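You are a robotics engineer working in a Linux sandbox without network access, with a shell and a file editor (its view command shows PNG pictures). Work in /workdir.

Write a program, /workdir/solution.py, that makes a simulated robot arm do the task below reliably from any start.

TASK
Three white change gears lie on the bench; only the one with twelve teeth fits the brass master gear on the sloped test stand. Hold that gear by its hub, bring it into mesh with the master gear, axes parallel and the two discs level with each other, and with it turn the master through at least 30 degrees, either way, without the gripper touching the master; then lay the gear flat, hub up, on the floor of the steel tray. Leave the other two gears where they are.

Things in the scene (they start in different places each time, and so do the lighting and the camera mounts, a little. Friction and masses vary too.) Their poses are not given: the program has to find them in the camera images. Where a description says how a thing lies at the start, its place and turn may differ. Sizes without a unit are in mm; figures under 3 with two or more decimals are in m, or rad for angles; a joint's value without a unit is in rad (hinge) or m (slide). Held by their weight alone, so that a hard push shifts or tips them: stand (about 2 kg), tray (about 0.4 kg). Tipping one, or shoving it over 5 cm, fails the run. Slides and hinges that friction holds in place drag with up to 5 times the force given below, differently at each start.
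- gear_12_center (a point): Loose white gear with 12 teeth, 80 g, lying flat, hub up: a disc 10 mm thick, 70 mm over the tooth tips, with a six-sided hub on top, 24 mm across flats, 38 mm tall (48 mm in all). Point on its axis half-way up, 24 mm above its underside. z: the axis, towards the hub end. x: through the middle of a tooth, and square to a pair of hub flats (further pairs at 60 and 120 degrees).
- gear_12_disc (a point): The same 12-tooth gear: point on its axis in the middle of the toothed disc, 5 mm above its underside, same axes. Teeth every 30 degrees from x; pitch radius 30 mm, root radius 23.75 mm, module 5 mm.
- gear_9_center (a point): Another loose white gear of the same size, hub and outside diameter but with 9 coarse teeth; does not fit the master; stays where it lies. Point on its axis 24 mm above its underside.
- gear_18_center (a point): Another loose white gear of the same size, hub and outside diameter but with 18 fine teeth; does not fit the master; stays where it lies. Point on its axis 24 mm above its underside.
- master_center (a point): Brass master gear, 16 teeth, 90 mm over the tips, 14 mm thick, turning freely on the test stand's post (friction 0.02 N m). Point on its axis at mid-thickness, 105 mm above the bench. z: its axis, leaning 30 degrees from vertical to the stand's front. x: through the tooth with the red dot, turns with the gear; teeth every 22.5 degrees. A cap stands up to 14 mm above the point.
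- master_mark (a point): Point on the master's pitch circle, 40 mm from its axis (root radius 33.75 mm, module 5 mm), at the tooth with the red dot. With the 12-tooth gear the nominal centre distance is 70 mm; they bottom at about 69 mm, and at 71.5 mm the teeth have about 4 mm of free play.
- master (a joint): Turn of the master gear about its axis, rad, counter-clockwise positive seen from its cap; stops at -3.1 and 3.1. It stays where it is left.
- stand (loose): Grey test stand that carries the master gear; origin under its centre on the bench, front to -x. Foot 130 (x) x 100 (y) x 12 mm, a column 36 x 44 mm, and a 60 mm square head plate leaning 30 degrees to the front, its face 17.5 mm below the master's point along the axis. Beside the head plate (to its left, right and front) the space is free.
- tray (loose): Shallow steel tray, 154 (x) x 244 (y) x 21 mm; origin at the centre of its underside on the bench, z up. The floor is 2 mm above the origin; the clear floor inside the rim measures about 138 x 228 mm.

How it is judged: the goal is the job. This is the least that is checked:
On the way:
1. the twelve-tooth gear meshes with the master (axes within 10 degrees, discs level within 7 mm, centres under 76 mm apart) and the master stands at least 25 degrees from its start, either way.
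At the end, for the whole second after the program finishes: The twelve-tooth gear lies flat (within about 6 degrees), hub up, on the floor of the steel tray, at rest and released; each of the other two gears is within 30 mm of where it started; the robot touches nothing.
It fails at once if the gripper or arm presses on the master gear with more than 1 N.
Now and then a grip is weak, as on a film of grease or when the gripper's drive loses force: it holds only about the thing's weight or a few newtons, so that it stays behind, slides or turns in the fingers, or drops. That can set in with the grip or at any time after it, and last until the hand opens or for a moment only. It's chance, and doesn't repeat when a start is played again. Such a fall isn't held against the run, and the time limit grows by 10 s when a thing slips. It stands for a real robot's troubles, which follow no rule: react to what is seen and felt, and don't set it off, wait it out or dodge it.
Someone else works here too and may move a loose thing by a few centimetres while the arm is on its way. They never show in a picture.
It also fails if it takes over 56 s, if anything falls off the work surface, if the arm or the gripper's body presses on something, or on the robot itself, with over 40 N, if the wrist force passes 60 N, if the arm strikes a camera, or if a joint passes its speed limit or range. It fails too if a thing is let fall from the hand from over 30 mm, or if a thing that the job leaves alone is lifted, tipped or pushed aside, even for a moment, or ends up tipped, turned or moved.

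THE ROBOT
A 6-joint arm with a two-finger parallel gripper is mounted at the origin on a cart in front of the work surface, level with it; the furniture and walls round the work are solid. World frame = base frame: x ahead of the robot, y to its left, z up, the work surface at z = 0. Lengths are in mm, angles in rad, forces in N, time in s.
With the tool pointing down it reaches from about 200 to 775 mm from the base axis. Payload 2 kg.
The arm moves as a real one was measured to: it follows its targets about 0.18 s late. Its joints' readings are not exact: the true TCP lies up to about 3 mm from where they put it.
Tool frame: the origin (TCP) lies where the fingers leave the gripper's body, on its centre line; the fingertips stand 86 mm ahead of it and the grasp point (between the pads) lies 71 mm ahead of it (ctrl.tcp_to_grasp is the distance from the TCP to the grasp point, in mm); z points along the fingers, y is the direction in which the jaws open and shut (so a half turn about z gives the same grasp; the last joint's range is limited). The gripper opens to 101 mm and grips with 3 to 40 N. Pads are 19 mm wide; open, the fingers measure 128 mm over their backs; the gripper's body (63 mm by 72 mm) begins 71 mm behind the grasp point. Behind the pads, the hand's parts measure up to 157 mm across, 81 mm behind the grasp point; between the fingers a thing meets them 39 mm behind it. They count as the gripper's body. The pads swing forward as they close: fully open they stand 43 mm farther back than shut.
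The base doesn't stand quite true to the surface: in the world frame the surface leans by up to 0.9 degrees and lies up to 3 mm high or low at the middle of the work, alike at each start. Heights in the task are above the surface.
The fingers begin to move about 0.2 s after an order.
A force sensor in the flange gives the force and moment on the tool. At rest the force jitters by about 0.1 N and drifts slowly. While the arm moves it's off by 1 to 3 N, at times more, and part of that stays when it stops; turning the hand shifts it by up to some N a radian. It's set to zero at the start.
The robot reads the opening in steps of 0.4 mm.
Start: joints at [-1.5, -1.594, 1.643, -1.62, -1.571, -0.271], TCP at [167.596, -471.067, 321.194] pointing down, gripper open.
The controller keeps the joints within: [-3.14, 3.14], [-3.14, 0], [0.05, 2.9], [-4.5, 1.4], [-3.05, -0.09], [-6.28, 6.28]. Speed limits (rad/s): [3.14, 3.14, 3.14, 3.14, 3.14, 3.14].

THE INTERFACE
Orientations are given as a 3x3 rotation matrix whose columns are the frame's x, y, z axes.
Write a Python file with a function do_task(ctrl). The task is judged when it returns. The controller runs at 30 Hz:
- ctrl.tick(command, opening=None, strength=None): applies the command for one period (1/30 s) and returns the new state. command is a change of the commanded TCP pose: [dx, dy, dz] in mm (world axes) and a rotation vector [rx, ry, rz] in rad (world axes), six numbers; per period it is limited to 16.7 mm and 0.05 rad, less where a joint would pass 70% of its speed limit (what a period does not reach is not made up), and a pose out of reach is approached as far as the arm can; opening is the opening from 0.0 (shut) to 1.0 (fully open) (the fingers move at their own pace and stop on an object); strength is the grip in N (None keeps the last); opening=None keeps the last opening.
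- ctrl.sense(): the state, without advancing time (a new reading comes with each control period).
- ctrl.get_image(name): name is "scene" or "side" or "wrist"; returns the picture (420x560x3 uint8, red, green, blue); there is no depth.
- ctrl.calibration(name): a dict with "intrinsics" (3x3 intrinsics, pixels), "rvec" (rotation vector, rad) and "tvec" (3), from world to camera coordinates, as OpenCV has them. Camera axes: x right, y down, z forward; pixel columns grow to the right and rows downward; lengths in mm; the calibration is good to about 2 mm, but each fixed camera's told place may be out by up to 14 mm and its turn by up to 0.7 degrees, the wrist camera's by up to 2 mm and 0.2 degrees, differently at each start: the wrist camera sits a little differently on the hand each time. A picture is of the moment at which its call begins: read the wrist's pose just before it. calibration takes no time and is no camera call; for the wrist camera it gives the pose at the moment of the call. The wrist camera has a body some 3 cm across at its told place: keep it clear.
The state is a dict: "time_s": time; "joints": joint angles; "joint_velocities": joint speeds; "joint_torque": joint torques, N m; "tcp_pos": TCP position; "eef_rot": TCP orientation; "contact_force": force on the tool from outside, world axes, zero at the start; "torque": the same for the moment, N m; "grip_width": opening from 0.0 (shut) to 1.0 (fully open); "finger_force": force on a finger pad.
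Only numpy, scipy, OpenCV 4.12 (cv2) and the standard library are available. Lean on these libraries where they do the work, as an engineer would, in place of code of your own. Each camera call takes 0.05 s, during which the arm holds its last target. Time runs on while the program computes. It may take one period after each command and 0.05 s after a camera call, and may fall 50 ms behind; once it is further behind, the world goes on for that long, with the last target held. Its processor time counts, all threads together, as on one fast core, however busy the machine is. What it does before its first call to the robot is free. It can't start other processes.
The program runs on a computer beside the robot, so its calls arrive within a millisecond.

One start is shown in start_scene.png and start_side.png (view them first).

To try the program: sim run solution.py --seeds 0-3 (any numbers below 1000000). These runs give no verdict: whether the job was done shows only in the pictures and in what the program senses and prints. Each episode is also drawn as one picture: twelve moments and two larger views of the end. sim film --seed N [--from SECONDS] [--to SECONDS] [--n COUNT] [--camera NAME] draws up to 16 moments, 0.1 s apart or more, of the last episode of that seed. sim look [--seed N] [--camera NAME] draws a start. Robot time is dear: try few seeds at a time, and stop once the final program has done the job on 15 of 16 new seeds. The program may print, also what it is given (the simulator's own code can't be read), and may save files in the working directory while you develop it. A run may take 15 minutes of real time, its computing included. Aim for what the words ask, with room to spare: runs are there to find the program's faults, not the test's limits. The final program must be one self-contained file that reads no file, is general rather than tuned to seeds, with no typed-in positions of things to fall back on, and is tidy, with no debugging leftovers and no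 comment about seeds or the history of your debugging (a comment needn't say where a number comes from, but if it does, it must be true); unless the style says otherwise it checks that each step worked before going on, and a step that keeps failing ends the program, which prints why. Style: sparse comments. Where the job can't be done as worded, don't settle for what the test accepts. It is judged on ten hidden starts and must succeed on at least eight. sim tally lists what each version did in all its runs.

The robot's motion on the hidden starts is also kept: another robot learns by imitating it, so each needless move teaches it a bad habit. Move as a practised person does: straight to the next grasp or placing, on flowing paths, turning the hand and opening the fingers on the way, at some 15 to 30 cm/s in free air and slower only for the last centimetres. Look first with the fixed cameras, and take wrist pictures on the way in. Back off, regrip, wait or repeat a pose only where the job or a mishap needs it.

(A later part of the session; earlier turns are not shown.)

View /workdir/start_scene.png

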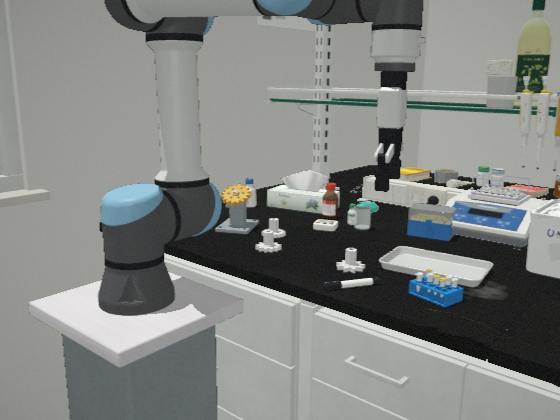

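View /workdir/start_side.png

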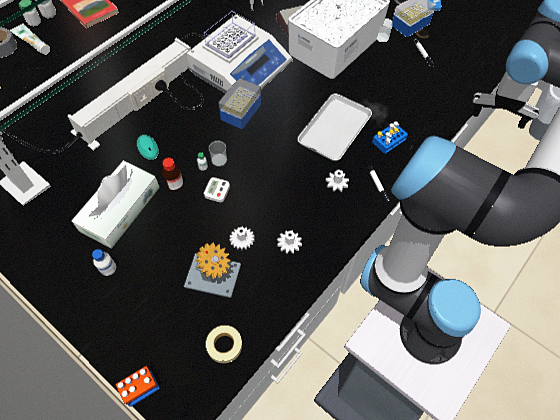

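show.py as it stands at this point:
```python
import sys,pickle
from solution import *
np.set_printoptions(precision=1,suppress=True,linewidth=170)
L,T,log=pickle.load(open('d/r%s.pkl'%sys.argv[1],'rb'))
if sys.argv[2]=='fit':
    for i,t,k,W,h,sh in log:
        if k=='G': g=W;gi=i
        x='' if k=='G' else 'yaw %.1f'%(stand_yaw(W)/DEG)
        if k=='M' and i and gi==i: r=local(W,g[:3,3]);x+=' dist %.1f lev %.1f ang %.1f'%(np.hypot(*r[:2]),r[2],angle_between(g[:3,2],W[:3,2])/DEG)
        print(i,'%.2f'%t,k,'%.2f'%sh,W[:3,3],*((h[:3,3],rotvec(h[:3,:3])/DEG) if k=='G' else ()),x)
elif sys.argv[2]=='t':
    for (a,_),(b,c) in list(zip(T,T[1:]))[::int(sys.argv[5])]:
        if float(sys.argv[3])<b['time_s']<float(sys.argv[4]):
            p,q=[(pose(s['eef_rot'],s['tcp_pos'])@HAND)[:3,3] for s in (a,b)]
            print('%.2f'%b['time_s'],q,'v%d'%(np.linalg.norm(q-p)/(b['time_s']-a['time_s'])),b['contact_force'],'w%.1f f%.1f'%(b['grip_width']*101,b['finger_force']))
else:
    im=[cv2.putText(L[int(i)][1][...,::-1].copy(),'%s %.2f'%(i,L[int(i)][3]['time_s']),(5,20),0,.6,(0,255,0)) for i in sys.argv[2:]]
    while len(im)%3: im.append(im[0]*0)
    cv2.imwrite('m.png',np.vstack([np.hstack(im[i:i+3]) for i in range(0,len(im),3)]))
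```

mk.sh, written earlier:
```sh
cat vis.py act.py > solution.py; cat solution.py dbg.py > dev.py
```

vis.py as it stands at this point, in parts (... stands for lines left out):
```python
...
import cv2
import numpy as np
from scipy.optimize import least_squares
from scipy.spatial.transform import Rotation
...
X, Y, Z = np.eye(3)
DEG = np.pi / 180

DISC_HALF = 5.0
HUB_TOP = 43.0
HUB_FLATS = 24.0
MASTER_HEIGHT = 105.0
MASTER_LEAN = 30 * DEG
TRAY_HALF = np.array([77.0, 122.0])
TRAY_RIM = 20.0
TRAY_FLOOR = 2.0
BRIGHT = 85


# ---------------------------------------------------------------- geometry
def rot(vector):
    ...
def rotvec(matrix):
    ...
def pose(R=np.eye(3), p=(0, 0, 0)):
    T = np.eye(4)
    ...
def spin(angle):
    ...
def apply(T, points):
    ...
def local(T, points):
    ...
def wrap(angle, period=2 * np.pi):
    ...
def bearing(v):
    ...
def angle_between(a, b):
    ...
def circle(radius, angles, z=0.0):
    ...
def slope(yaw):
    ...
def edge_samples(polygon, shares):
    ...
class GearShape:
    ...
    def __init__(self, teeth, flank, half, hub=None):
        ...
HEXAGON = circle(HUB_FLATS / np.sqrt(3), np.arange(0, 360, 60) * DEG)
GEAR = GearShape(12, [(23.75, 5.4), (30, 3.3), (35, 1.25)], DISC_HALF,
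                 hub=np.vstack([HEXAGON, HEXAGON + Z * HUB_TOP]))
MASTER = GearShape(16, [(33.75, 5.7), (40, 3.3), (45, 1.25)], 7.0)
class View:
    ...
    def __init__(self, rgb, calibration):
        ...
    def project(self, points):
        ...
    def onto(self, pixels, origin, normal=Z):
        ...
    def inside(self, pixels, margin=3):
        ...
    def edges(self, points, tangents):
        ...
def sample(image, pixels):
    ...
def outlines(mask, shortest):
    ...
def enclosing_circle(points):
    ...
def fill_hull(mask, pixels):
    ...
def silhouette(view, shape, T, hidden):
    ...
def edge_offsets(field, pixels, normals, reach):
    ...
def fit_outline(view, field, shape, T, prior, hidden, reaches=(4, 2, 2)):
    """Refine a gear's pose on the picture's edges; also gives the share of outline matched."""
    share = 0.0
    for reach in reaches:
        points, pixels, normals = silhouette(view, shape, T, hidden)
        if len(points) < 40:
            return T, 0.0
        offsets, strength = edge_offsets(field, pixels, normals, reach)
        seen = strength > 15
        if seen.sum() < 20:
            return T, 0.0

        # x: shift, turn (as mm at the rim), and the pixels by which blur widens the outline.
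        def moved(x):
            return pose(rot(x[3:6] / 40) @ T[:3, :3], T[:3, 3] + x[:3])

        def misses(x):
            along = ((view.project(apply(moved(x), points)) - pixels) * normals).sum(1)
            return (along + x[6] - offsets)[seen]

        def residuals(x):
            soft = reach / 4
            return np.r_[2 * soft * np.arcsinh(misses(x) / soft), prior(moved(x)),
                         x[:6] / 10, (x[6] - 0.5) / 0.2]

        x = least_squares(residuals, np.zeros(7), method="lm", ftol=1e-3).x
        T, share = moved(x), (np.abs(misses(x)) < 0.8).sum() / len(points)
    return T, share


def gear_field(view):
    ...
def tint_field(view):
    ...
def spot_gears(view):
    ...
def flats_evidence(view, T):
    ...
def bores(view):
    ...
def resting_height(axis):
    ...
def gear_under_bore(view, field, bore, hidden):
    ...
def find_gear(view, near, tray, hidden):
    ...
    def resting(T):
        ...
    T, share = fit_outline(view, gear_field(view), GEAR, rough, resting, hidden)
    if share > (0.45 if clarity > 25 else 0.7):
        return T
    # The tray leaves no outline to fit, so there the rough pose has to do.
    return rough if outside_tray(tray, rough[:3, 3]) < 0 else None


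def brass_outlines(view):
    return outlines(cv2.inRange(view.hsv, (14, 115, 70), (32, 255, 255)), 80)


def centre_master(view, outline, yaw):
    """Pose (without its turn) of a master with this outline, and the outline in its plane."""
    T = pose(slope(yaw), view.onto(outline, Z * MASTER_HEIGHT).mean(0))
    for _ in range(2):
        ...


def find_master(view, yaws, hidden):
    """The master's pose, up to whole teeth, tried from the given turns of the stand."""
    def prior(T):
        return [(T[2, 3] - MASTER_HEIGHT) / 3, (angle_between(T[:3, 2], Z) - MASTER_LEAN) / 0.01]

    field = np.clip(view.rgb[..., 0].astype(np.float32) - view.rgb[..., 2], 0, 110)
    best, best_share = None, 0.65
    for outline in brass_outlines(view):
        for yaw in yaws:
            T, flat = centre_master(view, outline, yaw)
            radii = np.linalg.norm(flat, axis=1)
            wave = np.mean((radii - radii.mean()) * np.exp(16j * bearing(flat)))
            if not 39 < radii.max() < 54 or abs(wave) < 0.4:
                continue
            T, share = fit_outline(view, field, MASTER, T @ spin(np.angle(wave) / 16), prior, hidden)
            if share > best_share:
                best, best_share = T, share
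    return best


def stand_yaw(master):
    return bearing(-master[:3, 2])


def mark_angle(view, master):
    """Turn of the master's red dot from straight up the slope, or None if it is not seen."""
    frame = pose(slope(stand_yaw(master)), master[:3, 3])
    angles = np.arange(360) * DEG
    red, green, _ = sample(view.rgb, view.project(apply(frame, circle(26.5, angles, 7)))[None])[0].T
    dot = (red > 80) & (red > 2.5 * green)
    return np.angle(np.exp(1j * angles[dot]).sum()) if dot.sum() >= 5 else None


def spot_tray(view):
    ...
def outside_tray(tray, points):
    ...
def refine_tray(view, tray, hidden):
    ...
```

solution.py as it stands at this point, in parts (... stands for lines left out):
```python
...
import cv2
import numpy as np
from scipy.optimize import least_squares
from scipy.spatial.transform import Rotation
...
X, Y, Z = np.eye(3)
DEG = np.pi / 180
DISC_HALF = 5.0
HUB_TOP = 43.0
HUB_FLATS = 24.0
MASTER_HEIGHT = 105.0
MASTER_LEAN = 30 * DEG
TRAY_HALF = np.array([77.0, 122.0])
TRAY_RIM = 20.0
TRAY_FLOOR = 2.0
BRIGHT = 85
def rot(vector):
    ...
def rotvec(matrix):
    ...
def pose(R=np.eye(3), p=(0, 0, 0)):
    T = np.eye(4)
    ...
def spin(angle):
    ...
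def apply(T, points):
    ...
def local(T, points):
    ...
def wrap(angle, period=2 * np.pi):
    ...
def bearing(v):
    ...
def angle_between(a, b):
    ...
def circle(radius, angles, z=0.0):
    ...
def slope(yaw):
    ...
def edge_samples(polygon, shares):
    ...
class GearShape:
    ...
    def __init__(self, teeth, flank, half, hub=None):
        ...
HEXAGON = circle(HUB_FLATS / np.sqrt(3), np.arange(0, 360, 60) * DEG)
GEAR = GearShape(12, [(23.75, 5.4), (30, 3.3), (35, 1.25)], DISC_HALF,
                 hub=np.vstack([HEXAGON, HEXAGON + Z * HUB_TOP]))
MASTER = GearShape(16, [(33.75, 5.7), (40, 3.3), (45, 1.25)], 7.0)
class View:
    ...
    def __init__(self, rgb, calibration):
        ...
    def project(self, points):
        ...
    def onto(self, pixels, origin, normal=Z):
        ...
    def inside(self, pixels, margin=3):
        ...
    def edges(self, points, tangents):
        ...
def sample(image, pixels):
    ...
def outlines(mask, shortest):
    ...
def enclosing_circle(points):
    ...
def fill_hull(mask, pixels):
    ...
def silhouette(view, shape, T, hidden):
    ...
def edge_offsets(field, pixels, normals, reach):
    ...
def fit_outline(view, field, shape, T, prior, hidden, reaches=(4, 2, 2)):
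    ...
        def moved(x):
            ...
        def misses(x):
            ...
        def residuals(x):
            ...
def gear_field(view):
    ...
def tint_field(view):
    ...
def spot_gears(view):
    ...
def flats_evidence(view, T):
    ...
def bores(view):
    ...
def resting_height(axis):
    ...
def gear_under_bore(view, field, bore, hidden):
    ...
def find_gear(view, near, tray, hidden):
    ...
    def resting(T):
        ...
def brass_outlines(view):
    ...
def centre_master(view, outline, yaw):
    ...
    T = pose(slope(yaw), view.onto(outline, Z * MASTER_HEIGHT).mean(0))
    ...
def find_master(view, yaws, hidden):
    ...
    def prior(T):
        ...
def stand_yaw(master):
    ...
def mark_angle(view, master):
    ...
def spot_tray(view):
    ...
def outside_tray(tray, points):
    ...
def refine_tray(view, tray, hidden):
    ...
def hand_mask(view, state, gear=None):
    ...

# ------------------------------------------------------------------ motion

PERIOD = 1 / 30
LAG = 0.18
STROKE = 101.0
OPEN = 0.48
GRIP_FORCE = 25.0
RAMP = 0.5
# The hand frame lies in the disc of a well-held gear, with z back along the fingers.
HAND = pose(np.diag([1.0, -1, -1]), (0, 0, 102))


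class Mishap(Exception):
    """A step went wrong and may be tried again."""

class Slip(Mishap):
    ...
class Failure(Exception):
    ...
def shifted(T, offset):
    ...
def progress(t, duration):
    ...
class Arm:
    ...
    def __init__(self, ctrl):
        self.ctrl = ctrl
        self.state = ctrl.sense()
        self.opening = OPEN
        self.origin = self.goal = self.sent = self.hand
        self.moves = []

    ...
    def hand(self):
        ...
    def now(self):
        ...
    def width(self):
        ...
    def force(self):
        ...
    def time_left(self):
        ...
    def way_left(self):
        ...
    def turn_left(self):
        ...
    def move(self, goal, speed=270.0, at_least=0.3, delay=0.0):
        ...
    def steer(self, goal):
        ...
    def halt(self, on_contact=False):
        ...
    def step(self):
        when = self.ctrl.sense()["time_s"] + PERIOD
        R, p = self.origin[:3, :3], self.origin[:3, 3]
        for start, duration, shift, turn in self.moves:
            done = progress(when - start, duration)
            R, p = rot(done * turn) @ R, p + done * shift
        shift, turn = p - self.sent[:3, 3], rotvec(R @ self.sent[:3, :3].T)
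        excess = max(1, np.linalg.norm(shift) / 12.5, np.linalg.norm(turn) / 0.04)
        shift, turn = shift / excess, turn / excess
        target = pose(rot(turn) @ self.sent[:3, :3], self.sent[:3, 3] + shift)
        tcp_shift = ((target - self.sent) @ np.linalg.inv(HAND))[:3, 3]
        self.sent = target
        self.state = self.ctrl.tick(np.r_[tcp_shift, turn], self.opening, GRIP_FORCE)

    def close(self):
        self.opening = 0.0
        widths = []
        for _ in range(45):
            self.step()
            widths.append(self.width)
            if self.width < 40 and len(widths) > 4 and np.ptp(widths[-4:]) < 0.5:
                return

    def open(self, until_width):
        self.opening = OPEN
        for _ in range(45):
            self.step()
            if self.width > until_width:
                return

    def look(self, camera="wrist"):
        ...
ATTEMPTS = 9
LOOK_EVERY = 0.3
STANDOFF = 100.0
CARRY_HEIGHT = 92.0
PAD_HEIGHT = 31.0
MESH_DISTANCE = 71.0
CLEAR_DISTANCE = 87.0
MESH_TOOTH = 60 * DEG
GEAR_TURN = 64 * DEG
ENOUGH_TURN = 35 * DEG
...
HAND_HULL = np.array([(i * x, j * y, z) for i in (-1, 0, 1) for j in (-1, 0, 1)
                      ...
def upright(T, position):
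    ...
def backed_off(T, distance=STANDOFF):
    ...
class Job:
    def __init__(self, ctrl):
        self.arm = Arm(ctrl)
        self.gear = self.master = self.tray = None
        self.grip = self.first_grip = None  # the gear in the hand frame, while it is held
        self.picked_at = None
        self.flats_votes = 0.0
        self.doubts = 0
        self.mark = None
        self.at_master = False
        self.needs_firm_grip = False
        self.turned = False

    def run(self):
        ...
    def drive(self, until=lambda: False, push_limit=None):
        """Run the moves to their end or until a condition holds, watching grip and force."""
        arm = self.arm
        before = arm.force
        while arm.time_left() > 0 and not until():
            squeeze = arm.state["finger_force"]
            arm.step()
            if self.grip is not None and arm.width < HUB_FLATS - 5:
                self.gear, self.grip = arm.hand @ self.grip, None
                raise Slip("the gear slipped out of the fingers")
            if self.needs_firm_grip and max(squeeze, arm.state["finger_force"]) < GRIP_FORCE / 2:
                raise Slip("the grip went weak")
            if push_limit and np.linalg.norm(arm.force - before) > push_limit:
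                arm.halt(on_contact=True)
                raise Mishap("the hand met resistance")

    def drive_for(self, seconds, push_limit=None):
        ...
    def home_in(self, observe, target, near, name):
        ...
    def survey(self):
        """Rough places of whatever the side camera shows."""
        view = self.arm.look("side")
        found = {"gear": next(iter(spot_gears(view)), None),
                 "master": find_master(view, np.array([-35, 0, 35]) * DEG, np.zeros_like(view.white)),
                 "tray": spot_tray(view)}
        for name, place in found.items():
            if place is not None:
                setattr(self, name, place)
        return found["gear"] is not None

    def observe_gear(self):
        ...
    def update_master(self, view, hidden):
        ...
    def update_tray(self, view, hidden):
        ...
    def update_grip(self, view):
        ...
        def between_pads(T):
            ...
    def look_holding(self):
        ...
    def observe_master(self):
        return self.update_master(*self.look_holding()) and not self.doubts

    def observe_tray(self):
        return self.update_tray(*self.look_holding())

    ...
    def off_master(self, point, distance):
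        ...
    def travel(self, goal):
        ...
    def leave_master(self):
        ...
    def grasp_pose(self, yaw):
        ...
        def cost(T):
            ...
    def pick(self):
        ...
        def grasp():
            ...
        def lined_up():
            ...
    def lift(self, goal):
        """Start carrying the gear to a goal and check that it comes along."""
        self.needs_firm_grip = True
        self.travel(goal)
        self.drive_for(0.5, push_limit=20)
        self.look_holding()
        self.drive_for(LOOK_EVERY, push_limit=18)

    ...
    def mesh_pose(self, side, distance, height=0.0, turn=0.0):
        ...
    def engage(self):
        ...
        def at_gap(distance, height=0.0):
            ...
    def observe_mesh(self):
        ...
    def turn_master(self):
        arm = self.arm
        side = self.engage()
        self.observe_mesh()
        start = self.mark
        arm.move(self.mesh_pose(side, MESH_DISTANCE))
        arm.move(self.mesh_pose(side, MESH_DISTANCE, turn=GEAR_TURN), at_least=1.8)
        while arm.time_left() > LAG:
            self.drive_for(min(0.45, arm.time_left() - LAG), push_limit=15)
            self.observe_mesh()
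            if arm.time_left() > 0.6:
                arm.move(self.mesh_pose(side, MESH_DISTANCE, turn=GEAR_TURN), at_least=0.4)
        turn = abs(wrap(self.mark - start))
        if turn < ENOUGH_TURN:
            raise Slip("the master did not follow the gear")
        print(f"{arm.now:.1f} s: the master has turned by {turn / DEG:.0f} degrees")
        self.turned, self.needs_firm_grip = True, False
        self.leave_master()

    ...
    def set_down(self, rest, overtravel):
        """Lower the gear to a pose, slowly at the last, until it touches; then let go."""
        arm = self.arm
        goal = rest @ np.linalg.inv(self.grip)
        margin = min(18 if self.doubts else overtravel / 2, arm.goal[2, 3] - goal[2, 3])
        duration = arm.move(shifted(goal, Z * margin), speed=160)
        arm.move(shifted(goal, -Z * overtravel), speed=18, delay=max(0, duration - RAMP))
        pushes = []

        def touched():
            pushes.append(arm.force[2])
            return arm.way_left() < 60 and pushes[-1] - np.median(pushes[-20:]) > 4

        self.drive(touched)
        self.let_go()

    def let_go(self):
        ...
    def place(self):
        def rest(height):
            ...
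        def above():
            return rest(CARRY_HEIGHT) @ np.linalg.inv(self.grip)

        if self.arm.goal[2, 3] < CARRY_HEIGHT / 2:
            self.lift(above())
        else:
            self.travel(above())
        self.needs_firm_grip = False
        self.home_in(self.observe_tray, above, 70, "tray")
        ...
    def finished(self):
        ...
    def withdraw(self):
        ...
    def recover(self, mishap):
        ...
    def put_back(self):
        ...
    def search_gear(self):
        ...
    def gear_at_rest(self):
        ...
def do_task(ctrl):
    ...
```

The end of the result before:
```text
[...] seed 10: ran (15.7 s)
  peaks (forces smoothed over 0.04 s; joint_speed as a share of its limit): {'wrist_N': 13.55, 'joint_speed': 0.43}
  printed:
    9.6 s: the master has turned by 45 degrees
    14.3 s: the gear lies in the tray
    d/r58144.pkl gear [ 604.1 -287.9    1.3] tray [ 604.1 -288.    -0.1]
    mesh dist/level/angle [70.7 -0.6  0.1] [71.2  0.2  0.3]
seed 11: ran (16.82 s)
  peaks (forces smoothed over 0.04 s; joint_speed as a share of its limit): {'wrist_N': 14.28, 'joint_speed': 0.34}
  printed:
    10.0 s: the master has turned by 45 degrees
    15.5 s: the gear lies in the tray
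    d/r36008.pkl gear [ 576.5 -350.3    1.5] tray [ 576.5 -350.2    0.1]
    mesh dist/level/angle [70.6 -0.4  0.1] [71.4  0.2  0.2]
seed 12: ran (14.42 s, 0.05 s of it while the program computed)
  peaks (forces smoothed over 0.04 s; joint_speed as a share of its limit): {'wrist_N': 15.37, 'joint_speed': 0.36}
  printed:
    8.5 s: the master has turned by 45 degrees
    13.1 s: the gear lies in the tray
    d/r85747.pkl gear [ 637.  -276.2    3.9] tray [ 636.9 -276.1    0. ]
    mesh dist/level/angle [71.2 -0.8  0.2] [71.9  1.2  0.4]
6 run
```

```bash
cd /workdir; python3 show.py 17773 fit | awk '$2>7 && $2<24' | cut -c1-110; python3 - <<'E'
import pickle,numpy as np
L,T,_=pickle.load(open('d/r17773.pkl','rb'))
print([(round(s['time_s'],2),s['contact_force'].round()) for s,_ in T if np.linalg.norm(s['contact_force'])>20])
E
python3 show.py 17773 12 14 16 30 35 36 37 38 -1
```

View /workdir/m.png

```text
8 7.73 G 0.98 [468.1  27.   32.3] [ 0.2 -0.6  0.3] [-0.1  0.3  0.1] 
9 8.05 G 1.00 [472.5  31.3 101.5] [ 0.3 -0.7  0.4] [-0.1  0.3  0.1] 
10 8.37 G 0.98 [493.6  61.7 131.1] [ 0.1 -0.7 -0. ] [-0.1  0.1  0.1] 
11 8.68 G 0.96 [523.9 104.  133.2] [ 0.3 -0.7  0.2] [-0.1  0.2  0.1] 
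11 8.68 M 0.82 [565.  237.2 105.3] yaw 28.0 dist 121.4 lev 74.1 ang 13.3
12 8.93 G 0.88 [547.7 134.  133. ] [ 0.2 -0.7 -0.2] [-0.2 -0.1  0.2] 
12 8.93 M 0.94 [565.1 237.  104.3] yaw 28.5 dist 92.1 lev 57.0 ang 5.6
13 9.58 G 0.91 [582.9 147.4 108.5] [ 0.5 -0.7  0.3] [-0.2 -0.1  0.1] 
14 9.90 G 0.89 [589.  153.7  94.9] [ 0.3 -0.8 -0.1] [-0.3 -0.3  0.3] 
15 9.98 G 0.88 [589.3 154.   94.3] [ 0.3 -0.8 -0.1] [-0.3 -0.2  0.3] 
16 10.30 G 0.91 [589.2 152.4  95.1] [ 0.4 -0.7  0.1] [-0.3 -0.2  0.3] 
17 10.35 M 0.79 [555.5 256.6 100. ] yaw -30.7
17 10.35 M 0.93 [554.7 257.1 102. ] yaw 23.6
17 10.35 M 0.92 [554.9 257.  101.5] yaw 27.8
18 10.87 G 0.84 [569.  150.4 123.7] [ 0.3 -0.8 -0.1] [-0.3 -0.2  0.3] 
19 11.12 G 0.75 [560.8 156.2 132.1] [ 0.1 -0.9 -0.5] [-0.4 -0.2  0.5] 
19 11.12 M 0.94 [564.6 236.5 105. ] yaw 29.3 dist 72.0 lev 44.8 ang 2.9
20 11.77 G 0.91 [582.3 147.6 108.3] [ 0.3 -0.8 -0.2] [-0.3 -0.2  0.2] 
21 12.08 G 0.88 [588.4 153.4  95.4] [ 0.4 -0.8  0.1] [-0.3 -0.3  0.2] 
22 12.17 G 0.88 [588.7 153.6  94.7] [ 0.4 -0.8  0. ] [-0.3 -0.2  0.4] 
23 12.48 G 0.90 [588.7 152.1  95.3] [ 0.4 -0.8 -0. ] [-0.3 -0.2  0.2] 
24 12.53 M 0.79 [555.4 256.6 100. ] yaw -30.3
24 12.53 M 0.93 [554.9 257.  101.6] yaw 24.5
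24 12.53 M 0.93 [554.9 257.  101.4] yaw 27.6
25 13.05 G 0.84 [569.1 150.3 123.2] [ 0.3 -0.8 -0.2] [-0.3 -0.2  0.3] 
26 13.30 G 0.75 [561.1 156.1 131.2] [ 0.2 -0.8 -0.3] [-0.3 -0.2  0.2] 
26 13.30 M 0.96 [564.7 236.6 104.6] yaw 29.0 dist 72.5 lev 44.2 ang 2.2
27 13.95 G 0.91 [582.3 147.6 107.9] [ 0.3 -0.8 -0.2] [-0.3 -0.3  0.3] 
28 14.27 G 0.90 [588.5 153.3  95. ] [ 0.4 -0.8 -0. ] [-0.3 -0.3  0.2] 
29 14.35 G 0.88 [588.8 153.6  94.3] [ 0.3 -0.8 -0.1] [-0.3 -0.3  0.3] 
30 14.67 G 0.89 [588.8 152.1  94.8] [ 0.3 -0.8 -0.1] [-0.3 -0.3  0.3] 
31 14.72 M 0.80 [555.5 256.6 100. ] yaw -29.6
31 14.72 M 0.93 [554.7 257.1 102. ] yaw 23.6
31 14.72 M 0.93 [554.9 257.  101.5] yaw 27.6
32 15.23 G 0.84 [569.  150.3 123.6] [ 0.3 -0.8 -0.1] [-0.3 -0.2  0.3] 
33 15.48 G 0.73 [560.8 156.2 132. ] [ 0.  -0.9 -0.7] [-0.3 -0.3  0.4] 
33 15.48 M 0.95 [564.6 236.4 104.9] yaw 28.7 dist 72.2 lev 44.4 ang 2.5
34 16.13 G 0.91 [582.1 147.5 108.8] [ 0.3 -0.8 -0.3] [-0.3 -0.3  0.3] 
35 16.45 G 0.89 [588.3 153.3  95.9] [ 0.4 -0.8 -0.1] [-0.3 -0.3  0.3] 
36 16.53 G 0.88 [588.6 153.5  95.2] [ 0.3 -0.8 -0.1] [-0.4 -0.3  0.3] 
37 16.85 G 0.91 [588.6 152.   95.7] [ 0.3 -0.8 -0.2] [-0.3 -0.3  0.3] 
38 16.90 M 0.80 [555.4 256.6 100. ] yaw -29.8
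38 16.90 M 0.93 [554.8 257.  101.8] yaw 23.5
38 16.90 M 0.93 [554.9 257.  101.5] yaw 27.6
39 17.42 G 1.00 [587.8 145.  116.8] [ 0.4 -0.7  0.2] [-0.2 -0.1  0.2] 
40 17.73 G 0.96 [590.  163.2 140. ] [ 0.1 -0.7 -0.2] [-0.3  0.   0.3] 
40 17.73 M 0.94 [564.4 236.8 105. ] yaw 29.8 dist 76.7 lev 37.5 ang 1.2
41 18.38 G 0.98 [609.9 160.8 125.2] [ 0.1 -0.7 -0.1] [-0.3  0.   0.2] 
41 18.38 M 0.97 [564.6 236.6 105.3] yaw 29.7 dist 89.1 lev 16.3 ang 0.0
42 19.10 G 0.84 [607.9 176.8 110.6] [ 0.4 -0.7  0.5] [-0.2  0.2  0.2] 
42 19.10 M 0.99 [564.4 236.6 105. ] yaw 29.5 dist 74.2 lev 0.6 ang 0.2
43 19.55 G 0.82 [606.2 179.4 110. ] [ 0.4 -0.7  0.5] [-0.2  0.1  0.1] 
43 19.55 M 0.97 [564.3 236.4 105.2] yaw 29.4 dist 70.9 lev -0.1 ang 0.2
44 20.00 G 0.89 [606.6 178.6 109.6] [ 0.1 -0.8  0. ] [-0.2  0.   0.2] 
44 20.00 M 0.98 [564.1 236.5 105.4] yaw 29.2 dist 71.9 lev -0.8 ang 0.2
45 20.45 G 0.95 [606.1 178.6 110.1] [ 0.1 -0.8 -0.1] [-0.3  0.2  0.2] 
45 20.45 M 0.96 [564.1 236.9 104.8] yaw 29.0 dist 72.0 lev 0.4 ang 0.3
46 20.90 G 0.91 [605.3 179.  110.1] [ 0.2 -0.7  0.2] [-0.2  0.6 -0. ] 
47 20.95 G 0.91 [605.3 179.1 110. ] [ 0.2 -0.7  0.2] [-0.2  0.5  0.1] 
47 20.95 M 0.14 [1231.6  225.7  101.9] yaw 14.5 dist 543.4 lev 315.0 ang 6.8
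48 21.27 G 0.95 [605.9 176.4 110.9] [ 0.2 -0.7  0.2] [-0.2  0.5  0.1] 
48 21.27 M 0.14 [1193.4  215.2  105.8] yaw 36.2 dist 530.3 lev 255.8 ang 4.0
49 21.32 M 0.75 [555.7 256.7  99.5] yaw -30.8
49 21.32 M 0.96 [554.6 257.2 101.9] yaw 21.7
49 21.32 M 0.96 [555.  257.  101.1] yaw 28.9
50 21.83 G 1.00 [611.5 151.5 124.6] [ 0.4 -0.7  0.4] [-0.2  0.5  0.2] 
51 22.15 G 0.98 [602.  152.1 126.7] [ 0.4 -0.7  0.4] [-0.2  0.2  0.2] 
51 22.15 M 0.97 [564.5 237.2 105.4] yaw 28.6 dist 92.8 lev 22.4 ang 0.7
52 22.47 G 0.98 [591.3 152.9 128.6] [ 0.3 -0.7  0.3] [-0.2  0.1  0.2] 
52 22.47 M 0.98 [564.6 237.  105.3] yaw 28.6 dist 86.7 lev 28.6 ang 1.3
53 22.78 G 0.97 [583.  149.3 129.9] [ 0.3 -0.7  0.4] [-0.2  0.1  0.1] 
53 22.78 M 0.97 [564.7 236.6 105.9] yaw 28.8 dist 85.9 lev 33.9 ang 1.3
54 23.10 G 0.96 [576.5 142.5 130.6] [ 0.2 -0.7  0.1] [-0.2 -0.   0.2] 
54 23.10 M 0.95 [565.  236.8 104.7] yaw 29.1 dist 89.8 lev 40.3 ang 1.0
55 23.75 G 0.91 [581.7 146.8 106.9] [ 0.4 -0.8 -0.1] [-0.3 -0.3  0.2] 
[(6.08, array([-17.,   6.,  53.])), (6.12, array([-19.,   6.,  62.])), (6.15, array([-12.,   5.,  40.]))]
```

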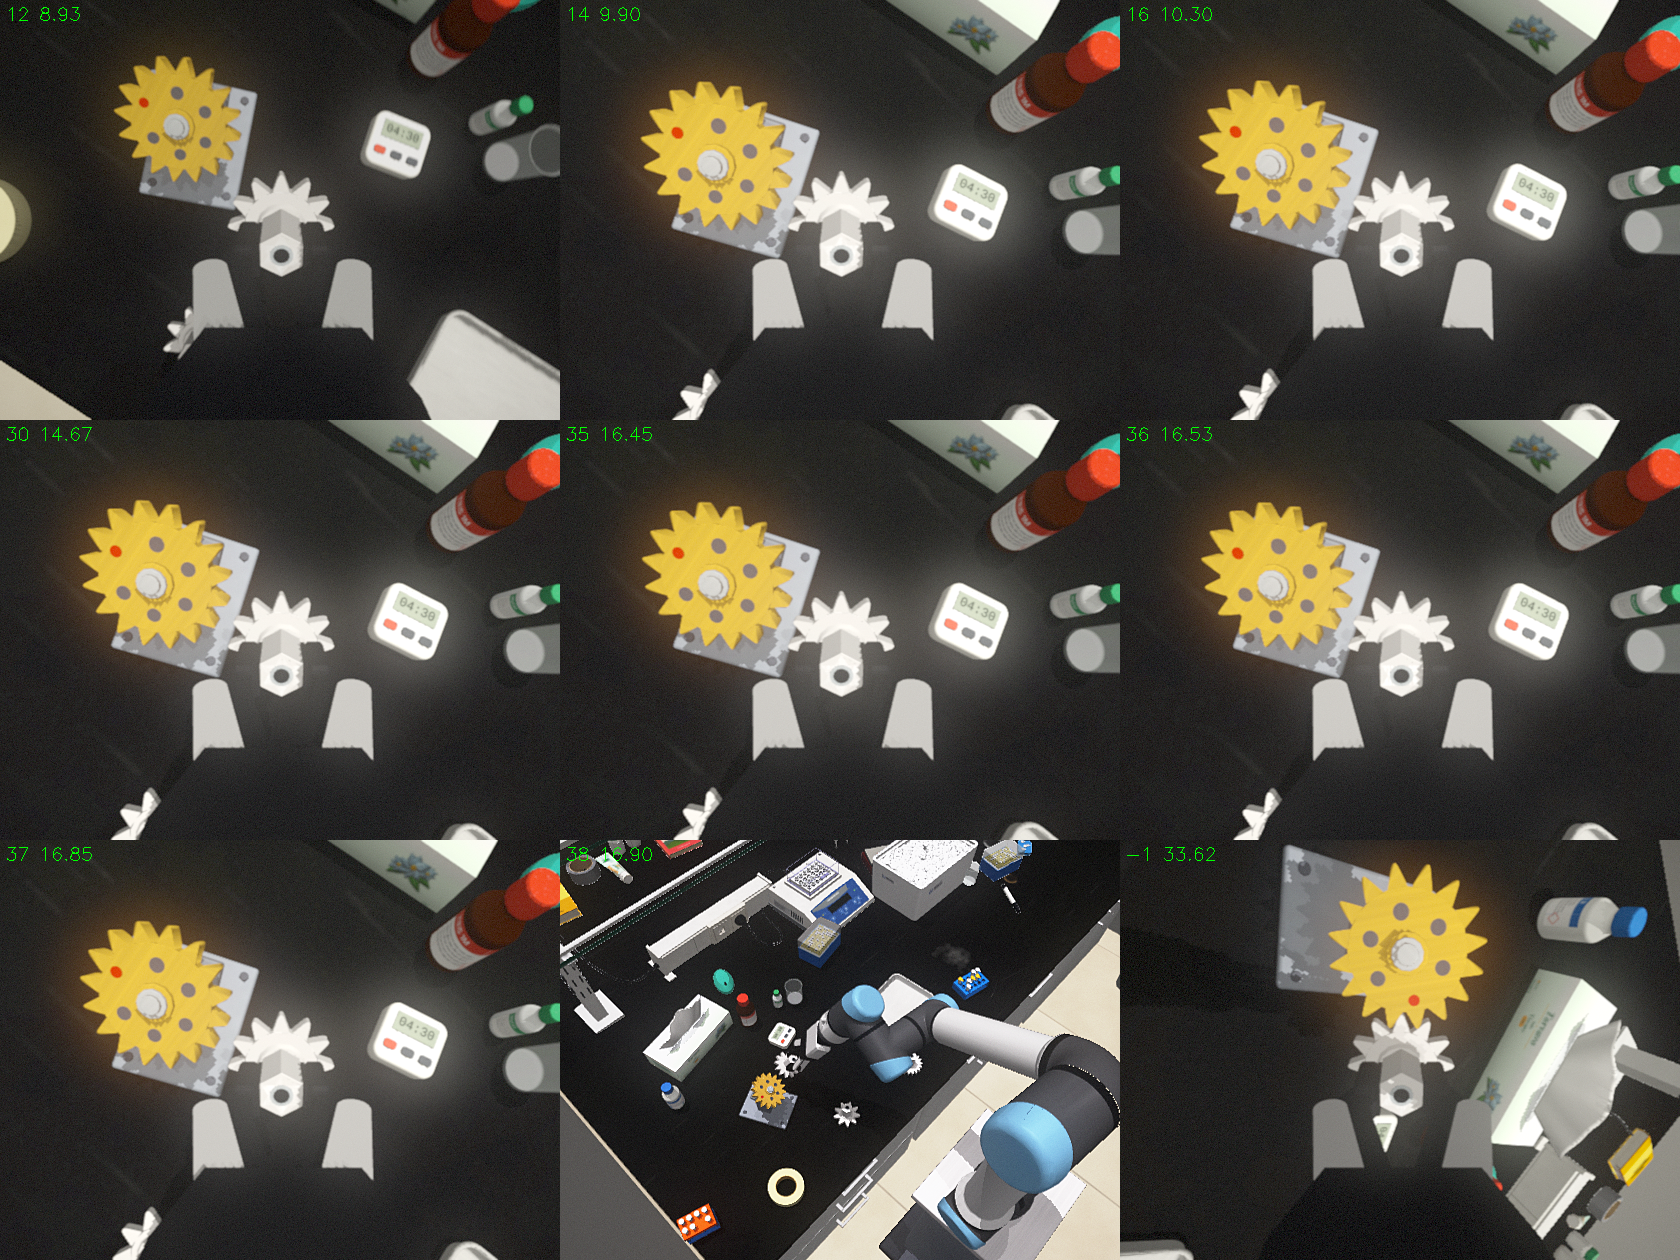

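```bash
cd /workdir; python3 show.py 17773 t 4.6 6.3 3; python3 - <<'E'
def R(a,b):
    global s
    assert s.count(a)==1,a
    s=s.replace(a,b)
s=open('vis.py').read()
R('''def brass_outlines(view):
    return outlines(cv2.inRange(view.hsv, (14, 115, 70), (32, 255, 255)), 80)
''','''def brass_outlines(view, yellow):
    """Outlines of brass things, without the fainter glow around them."""
    strong = yellow > cv2.dilate(yellow, np.ones((31, 31), np.uint8)) // 5 * 2
    return outlines(strong & (cv2.inRange(view.hsv, (14, 100, 70), (34, 255, 255)) > 0), 80)
''')
R('''    field = np.clip(view.rgb[..., 0].astype(np.float32) - view.rgb[..., 2], 0, 110)
''','''    yellow = cv2.subtract(view.rgb[..., 1], view.rgb[..., 2])
    field = 1.3 * np.minimum(yellow, 95).astype(np.float32)
''')
R("brass_outlines(view):","brass_outlines(view, yellow):")
R("red > 2.5 * green","red > 1.9 * green")
open('vis.py','w').write(s)
s=open('act.py').read()
R("GRIP_FORCE = 25.0\n","GRIP_FORCE = 25.0\nEASED_FORCE = 10.0\n")
R("        self.opening = OPEN\n        self.origin","        self.opening, self.strength = OPEN, GRIP_FORCE\n        self.origin")
R("self.opening, GRIP_FORCE)","self.opening, self.strength)")
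R("self.opening = 0.0","self.opening, self.strength = 0.0, GRIP_FORCE")
R('''            squeeze = arm.state["finger_force"]
''','')
R('''            if self.needs_firm_grip and max(squeeze, arm.state["finger_force"]) < GRIP_FORCE / 2:
''','''            if not self.needs_firm_grip or arm.state["finger_force"] > GRIP_FORCE / 2:
                self.firm_at = arm.now
            # Regripping is cheap just off the bench; higher up, only a lasting weakness is worth it.
            if arm.now - self.firm_at > (0.05 if arm.hand[2, 3] < 30 else 0.4):
''')
R("        self.needs_firm_grip = False\n        self.turned","        self.needs_firm_grip = False\n        self.firm_at = 0.0\n        self.turned")
R("        self.needs_firm_grip = True\n","        self.needs_firm_grip, self.firm_at = True, self.arm.now\n")
R('''        goal = rest @ np.linalg.inv(self.grip)
        margin = min(18 if self.doubts else overtravel / 2, arm.goal[2, 3] - goal[2, 3])
''','''        arm.strength = EASED_FORCE  # an early touch then slides the hub instead of jamming it
        goal = rest @ np.linalg.inv(self.grip)
        margin = min(20 if self.doubts else 5, arm.goal[2, 3] - goal[2, 3])
''')
R('''            self.look_holding()
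        self.set_down''','''        self.look_holding()
        self.set_down''')
open('act.py','w').write(s)
E
sh mk.sh; cat > v6.py <<'E'
from solution import *
import pickle,glob
np.set_printoptions(precision=1,suppress=True,linewidth=150)
for f in glob.glob('d/r[0-9]*'):
  L,_,log=pickle.load(open(f,'rb'));old={i:W for i,t,k,W,h,sh in log if k=='M' and sh>.65}
  v=View(*L[0][1:3]);m=find_master(v,np.array([-35,0,35])*DEG,v.white*0);o='';D=[];y0=stand_yaw(m)/DEG;Y=[]
  for i,l in enumerate(L):
    if l[0]!='wrist':continue
    v=View(*l[1:3]);n=find_master(v,[stand_yaw(m)],hand_mask(v,l[3]))
    o+=('!' if i in old else '.') if n is None else ('m' if mark_angle(v,n) is None else 'M' if i in old else '+')
    if n is not None:
        m=n;Y.append(stand_yaw(n)/DEG)
        if i in old:D.append(n[:3,3]-old[i][:3,3])
  print(f,o,np.mean(D,0),np.abs(D).max(0),'%.0f %.0f %.1f'%(y0,np.median(Y),np.std(Y)))
E
python3 v6.py
```

```text
4.72 [467.9  27.3  48.1] v205 [ 0.1  2.3 -0.1] w23.4 f22.3
4.82 [468.1  27.7  67.9] v219 [-0.8  2.2 -2.2] w23.8 f7.8
4.92 [470.5  30.   92.9] v245 [-1.1  3.5  0.6] w23.1 f32.0
5.02 [472.3  32.7 108.9] v117 [-1.4  2.7 -0.2] w23.1 f32.0
5.12 [472.6  33.9 113.9] v24 [-1.6  3.2 -0.5] w23.1 f32.0
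5.22 [472.5  34.2 112. ] v39 [-1.   2.8 -0.5] w23.1 f32.0
5.32 [472.3  33.8 104.8] v88 [-0.7  2.2 -0.7] w23.1 f32.0
5.42 [471.8  33.2  93.2] v128 [-0.6  3.  -0.3] w23.1 f32.0
5.52 [471.2  32.3  78.9] v148 [-1.8  3.1  0.2] w23.1 f32.0
5.62 [470.5  31.4  63.5] v155 [-0.9  2.5 -0.8] w23.1 f32.0
5.72 [469.8  30.5  47.8] v157 [-0.5  1.5 -1.1] w23.1 f32.0
5.82 [469.1  29.6  32.4] v149 [-0.9  2.6 -1.5] w23.1 f32.0
5.92 [468.3  28.9  19.1] v123 [-1.7  2.9 -1.5] w23.1 f32.0
6.02 [467.7  28.4   9.5] v81 [-0.5  3.3 -1.2] w23.1 f32.0
6.12 [469.1  27.8   6.4] v26 [-19.2   6.   61.6] w23.1 f31.3
6.22 [469.   27.9   6.8] v4 [1.5 2.5 7.3] w23.1 f24.6
d/r41792.pkl .........MMMMMMMMM..... [ 0.1  0.  -0.3] [0.2 0.1 0.5] 4 8 0.8
d/r8903.pkl ................MMM!MMMMM..... [ 0.   0.1 -0.4] [0.2 0.4 0.8] -19 5 0.6
d/r10295.pkl ..........MMMMMMMMM....... [ 0.   0.1 -0.3] [0.1 0.3 0.8] 42 42 0.9
d/r85747.pkl ........MMMMMMMM..... [ 0.   0.2 -0.5] [0.1 0.4 0.8] 12 17 0.9
d/r58144.pkl ........MMMMMMMMMM..... [ 0.1  0.1 -0.4] [0.2 0.2 0.6] -30 3 0.7
d/r17773.pkl ..........MM+++++M+++++M+++++M+++++MMMMMM++++MMMM+++++MMMMMM++++MMMMMMMM++ [ 0.   0.  -0.2] [0.1 0.2 0.7] 25 29 1.1
d/r40445.pkl ..........MMMMMMMM....... [ 0.1  0.1 -0.4] [0.2 0.3 0.7] 38 39 1.3
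d/r36008.pkl ...........MMMMMMM...... [ 0.   0.1 -0.3] [0.1 0.1 0.4] 23 27 1.1
d/r72755.pkl .......!MM....MMMMMMMMM++..... [ 0.   0.1 -0.3] [0.1 0.3 0.7] -35 -2 1.6
d/r19586.pkl ........MMMMMMMMM........ [ 0.   0.  -0.2] [0.1 0.1 0.4] -19 9 1.1
d/r43408.pkl ........MMMMMMMMM..... [ 0.1  0.1 -0.4] [0.2 0.3 0.8] -21 3 0.9
d/r56874.pkl ........MMMMMMMMMM...... [ 0.   0.1 -0.2] [0.2 0.2 0.4] 34 35 0.8
d/r31690.pkl ..........MMMMMMMm....MMMMMMMM...... [ 0.   0.1 -0.2] [0.1 0.2 0.6] 40 41 0.7
```

```bash
cd /workdir; python3 - <<'E'
def R(a,b):
    global s
    assert s.count(a)==1,a
    s=s.replace(a,b)
s=open('vis.py').read()
R('''def mark_angle''','''def spot_master(view):
    """Rough pose of the master from afar, where the stand's foot shows its turn best."""
    master = find_master(view, np.array([-20, 30]) * DEG, np.zeros_like(view.white))
    if master is None:
        return None
    corners = FOOT_HALF * [(1, 1, 1), (-1, 1, 1), (-1, -1, 1), (1, -1, 1)]
    points, tangents = edge_samples(corners, np.linspace(0.05, 0.95, 12))
    outward = 4 * np.cross(tangents, Z)
    places = master[:3, 3] * (1, 1, 0) + np.mgrid[-12:13:4, -12:13:4, 0:1].reshape(3, -1, 1).transpose(1, 2, 0)
    field = np.minimum(view.white, 70)

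    def contrast(yaw):
        inner, outer = (sample(field, view.project(places + apply(spin(yaw), points + k * outward)))
                        for k in (-1, 1))
        return (inner - outer).mean(1).max()

    facing_robot = bearing(master[:3, 3]) + np.arange(-90, 90, 3) * DEG
    return pose(slope(max(facing_robot, key=contrast)), master[:3, 3])


def mark_angle''')
R("TRAY_HALF = ","FOOT_HALF = np.array([65.0, 50.0, 6.0])\nTRAY_HALF = ")
open('vis.py','w').write(s)
s=open('act.py').read()
R("find_master(view, np.array([-35, 0, 35]) * DEG, np.zeros_like(view.white))","spot_master(view)")
open('act.py','w').write(s)
E
sh mk.sh; sed -i 's/find_master(v,np.array(\[-35,0,35\])\*DEG,v.white\*0)/spot_master(v)/' v6.py; python3 v6.py; python3 - <<'E'
from solution import *
import pickle
ims=[]
for f,i,y in (('8903',20,5),('72755',8,-2),('31690',18,40),('36008',10,27),('36008',11,27),('8903',16,5)):
    l=pickle.load(open('d/r%s.pkl'%f,'rb'))[0][i];v=View(*l[1:3]);im=v.rgb[...,::-1].copy();ye=cv2.subtract(v.rgb[...,1],v.rgb[...,2])
    for o in brass_outlines(v,ye):
        im[o[:,1],o[:,0]]=(255,0,255);T,flat=centre_master(v,o,y*DEG);r=np.linalg.norm(flat,axis=1);w=np.mean((r-r.mean())*np.exp(16j*bearing(flat)));print(f,i,r.max(),abs(w),T[:3,3])
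    ims.append(im)
cv2.imwrite('m.png',np.vstack([np.hstack(ims[:3]),np.hstack(ims[3:])]))
E
```

View /workdir/m.png

```text
d/r41792.pkl .........MMMMMMMMM..... [ 0.1  0.  -0.3] [0.2 0.1 0.5] 6 8 0.7
d/r8903.pkl .............+++MMM!MMMMM..... [ 0.   0.1 -0.4] [0.2 0.4 0.8] 2 5 0.7
d/r10295.pkl ..........MMMMMMMMM....... [ 0.   0.1 -0.3] [0.1 0.3 0.7] 40 42 0.9
d/r85747.pkl .......+MMMMMMMM..... [ 0.   0.2 -0.5] [0.1 0.4 0.8] 16 17 0.8
d/r58144.pkl .......+MMMMMMMMMM..... [ 0.1  0.1 -0.4] [0.2 0.2 0.7] 1 3 0.7
d/r17773.pkl .........+MM+++++M+++++M+++++M+++++MMMMMM++++MMMM+++++MMMMMM++++MMMMMMMM++ [ 0.   0.  -0.2] [0.1 0.2 0.6] 28 29 1.1
d/r40445.pkl ..........MMMMMMMM....... [ 0.1  0.1 -0.4] [0.2 0.3 0.7] 39 39 1.3
d/r36008.pkl ...........MMMMMMM...... [ 0.1  0.1 -0.3] [0.2 0.1 0.4] 27 27 1.1
d/r72755.pkl .......MMM....MMMMMMMMM++..... [ 0.   0.1 -0.3] [0.2 0.3 0.7] -4 -2 1.5
d/r19586.pkl .......mMMMMMMMMM........ [ 0.   0.  -0.2] [0.1 0.1 0.4] 8 9 1.2
d/r43408.pkl ........MMMMMMMMM..... [ 0.1  0.1 -0.4] [0.2 0.4 0.9] -1 3 0.9
d/r56874.pkl ........MMMMMMMMMM...... [ 0.1  0.1 -0.2] [0.2 0.2 0.4] 33 35 0.9
d/r31690.pkl ..........MMMMMMMm....MMMMMMMM...... [ 0.   0.1 -0.2] [0.1 0.2 0.6] 39 41 0.7
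8903 20 35.76925171511657 0.32735831418457256 [468.2661005  489.63582989 105.        ]
8903 20 49.754697546574214 0.34496890196962554 [535.27731268 339.95304258 105.        ]
72755 8 10.465649393381057 0.023573669927386996 [563.85894741 171.80393096 105.        ]
72755 8 48.387192043395856 1.363785324583634 [567.19920915 166.34972692 105.        ]
31690 18 10.72624459176206 0.025409985474315302 [592.97583917 303.89923561 105.        ]
31690 18 48.36052880540862 0.6349312408534934 [598.34021659 305.38483284 105.        ]
36008 10 19.599591363621194 0.0590170138056061 [435.54901129 311.3189693  105.        ]
36008 10 24.40432149319951 0.02082899104266481 [431.63176417 312.87298095 105.        ]
36008 10 11.873806058655171 0.03283137851906086 [567.81930372 332.44463306 105.        ]
36008 10 48.07332670904804 1.5518624329217552 [570.67667078 334.24867318 105.        ]
36008 11 20.003187487807804 0.01264074698350189 [439.72979546 312.20096959 105.        ]
36008 11 25.997177370891286 0.036155241630829685 [435.19634872 313.61555226 105.        ]
36008 11 47.50325934878398 1.534319549370217 [569.76676584 333.73644848 105.        ]
8903 16 48.498796319813245 1.5539380190151981 [536.34218999 340.57502293 105.        ]
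```

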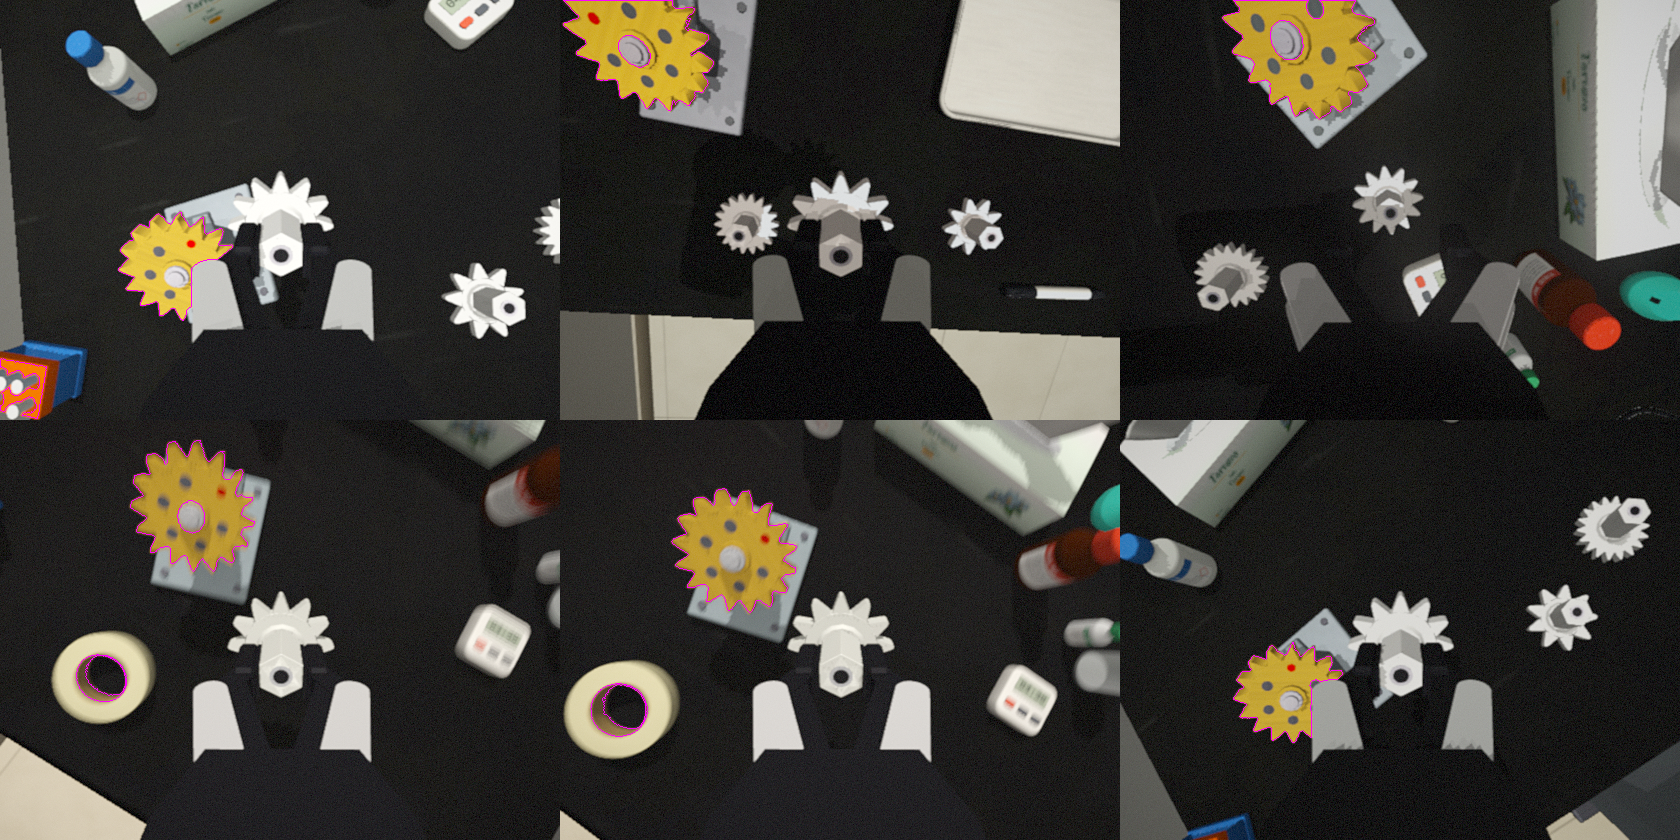

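```bash
cd /workdir; sed -i 's/seen = strength > 15/seen = strength > 10/' vis.py; sh mk.sh; drop(){ cat dev.py > dr$1.py; cat >> dr$1.py <<E
def HOOK(s,c,o,f):
    return (c,0.33,f) if $2<s.c.sense()['time_s']<$2+.2 else (c,o,f)
E
sim run dr$1.py --seeds $1; }; drop 10 8.4; drop 12 9.9; drop 11 12.0
```

```text
seed 10: ran (23.52 s)
  peaks (forces smoothed over 0.04 s; joint_speed as a share of its limit): {'wrist_N': 10.25, 'joint_speed': 0.45}
  printed:
    8.9 s: the gear shifted in the fingers
    9.0 s: the gear slipped out of the fingers
    17.3 s: the master has turned by 46 degrees
    22.2 s: the gear lies in the tray
    d/r58144.pkl gear [ 604.2 -288.2    0.7] tray [ 604.3 -288.2   -0.1]
    mesh dist/level/angle [70.4 -0.9  0.3] [72.8  1.1  1.7]
seed 10 drawn, picture: /workdir/pics/film_34_10.png
1 run
seed 12: ran (14.45 s)
  peaks (forces smoothed over 0.04 s; joint_speed as a share of its limit): {'wrist_N': 5.98, 'joint_speed': 0.35}
  printed:
    8.5 s: the master has turned by 45 degrees
    10.5 s: the gear slipped out of the fingers
    Stopped: the gear is lost or no longer lies hub up
    d/r85747.pkl gear [ 614.1 -200.6   94.3] tray [ 639.4 -267.2    0.1]
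    mesh dist/level/angle [71.4  0.   0.3] [72.   0.4  0.4]
seed 12 drawn, picture: /workdir/pics/film_35_12.png
1 run
seed 11: ran (20.88 s)
  peaks (forces smoothed over 0.04 s; joint_speed as a share of its limit): {'wrist_N': 14.3, 'joint_speed': 0.34}
  printed:
    10.0 s: the master has turned by 45 degrees
    12.6 s: the gear slipped out of the fingers
    19.5 s: the gear lies in the tray
    d/r36008.pkl gear [ 576.1 -350.3    2. ] tray [ 576.1 -350.3    0.1]
    mesh dist/level/angle [70.5 -0.6  0.1] [71.3  0.3  0.3]
seed 11 drawn, picture: /workdir/pics/film_36_11.png
1 run
```

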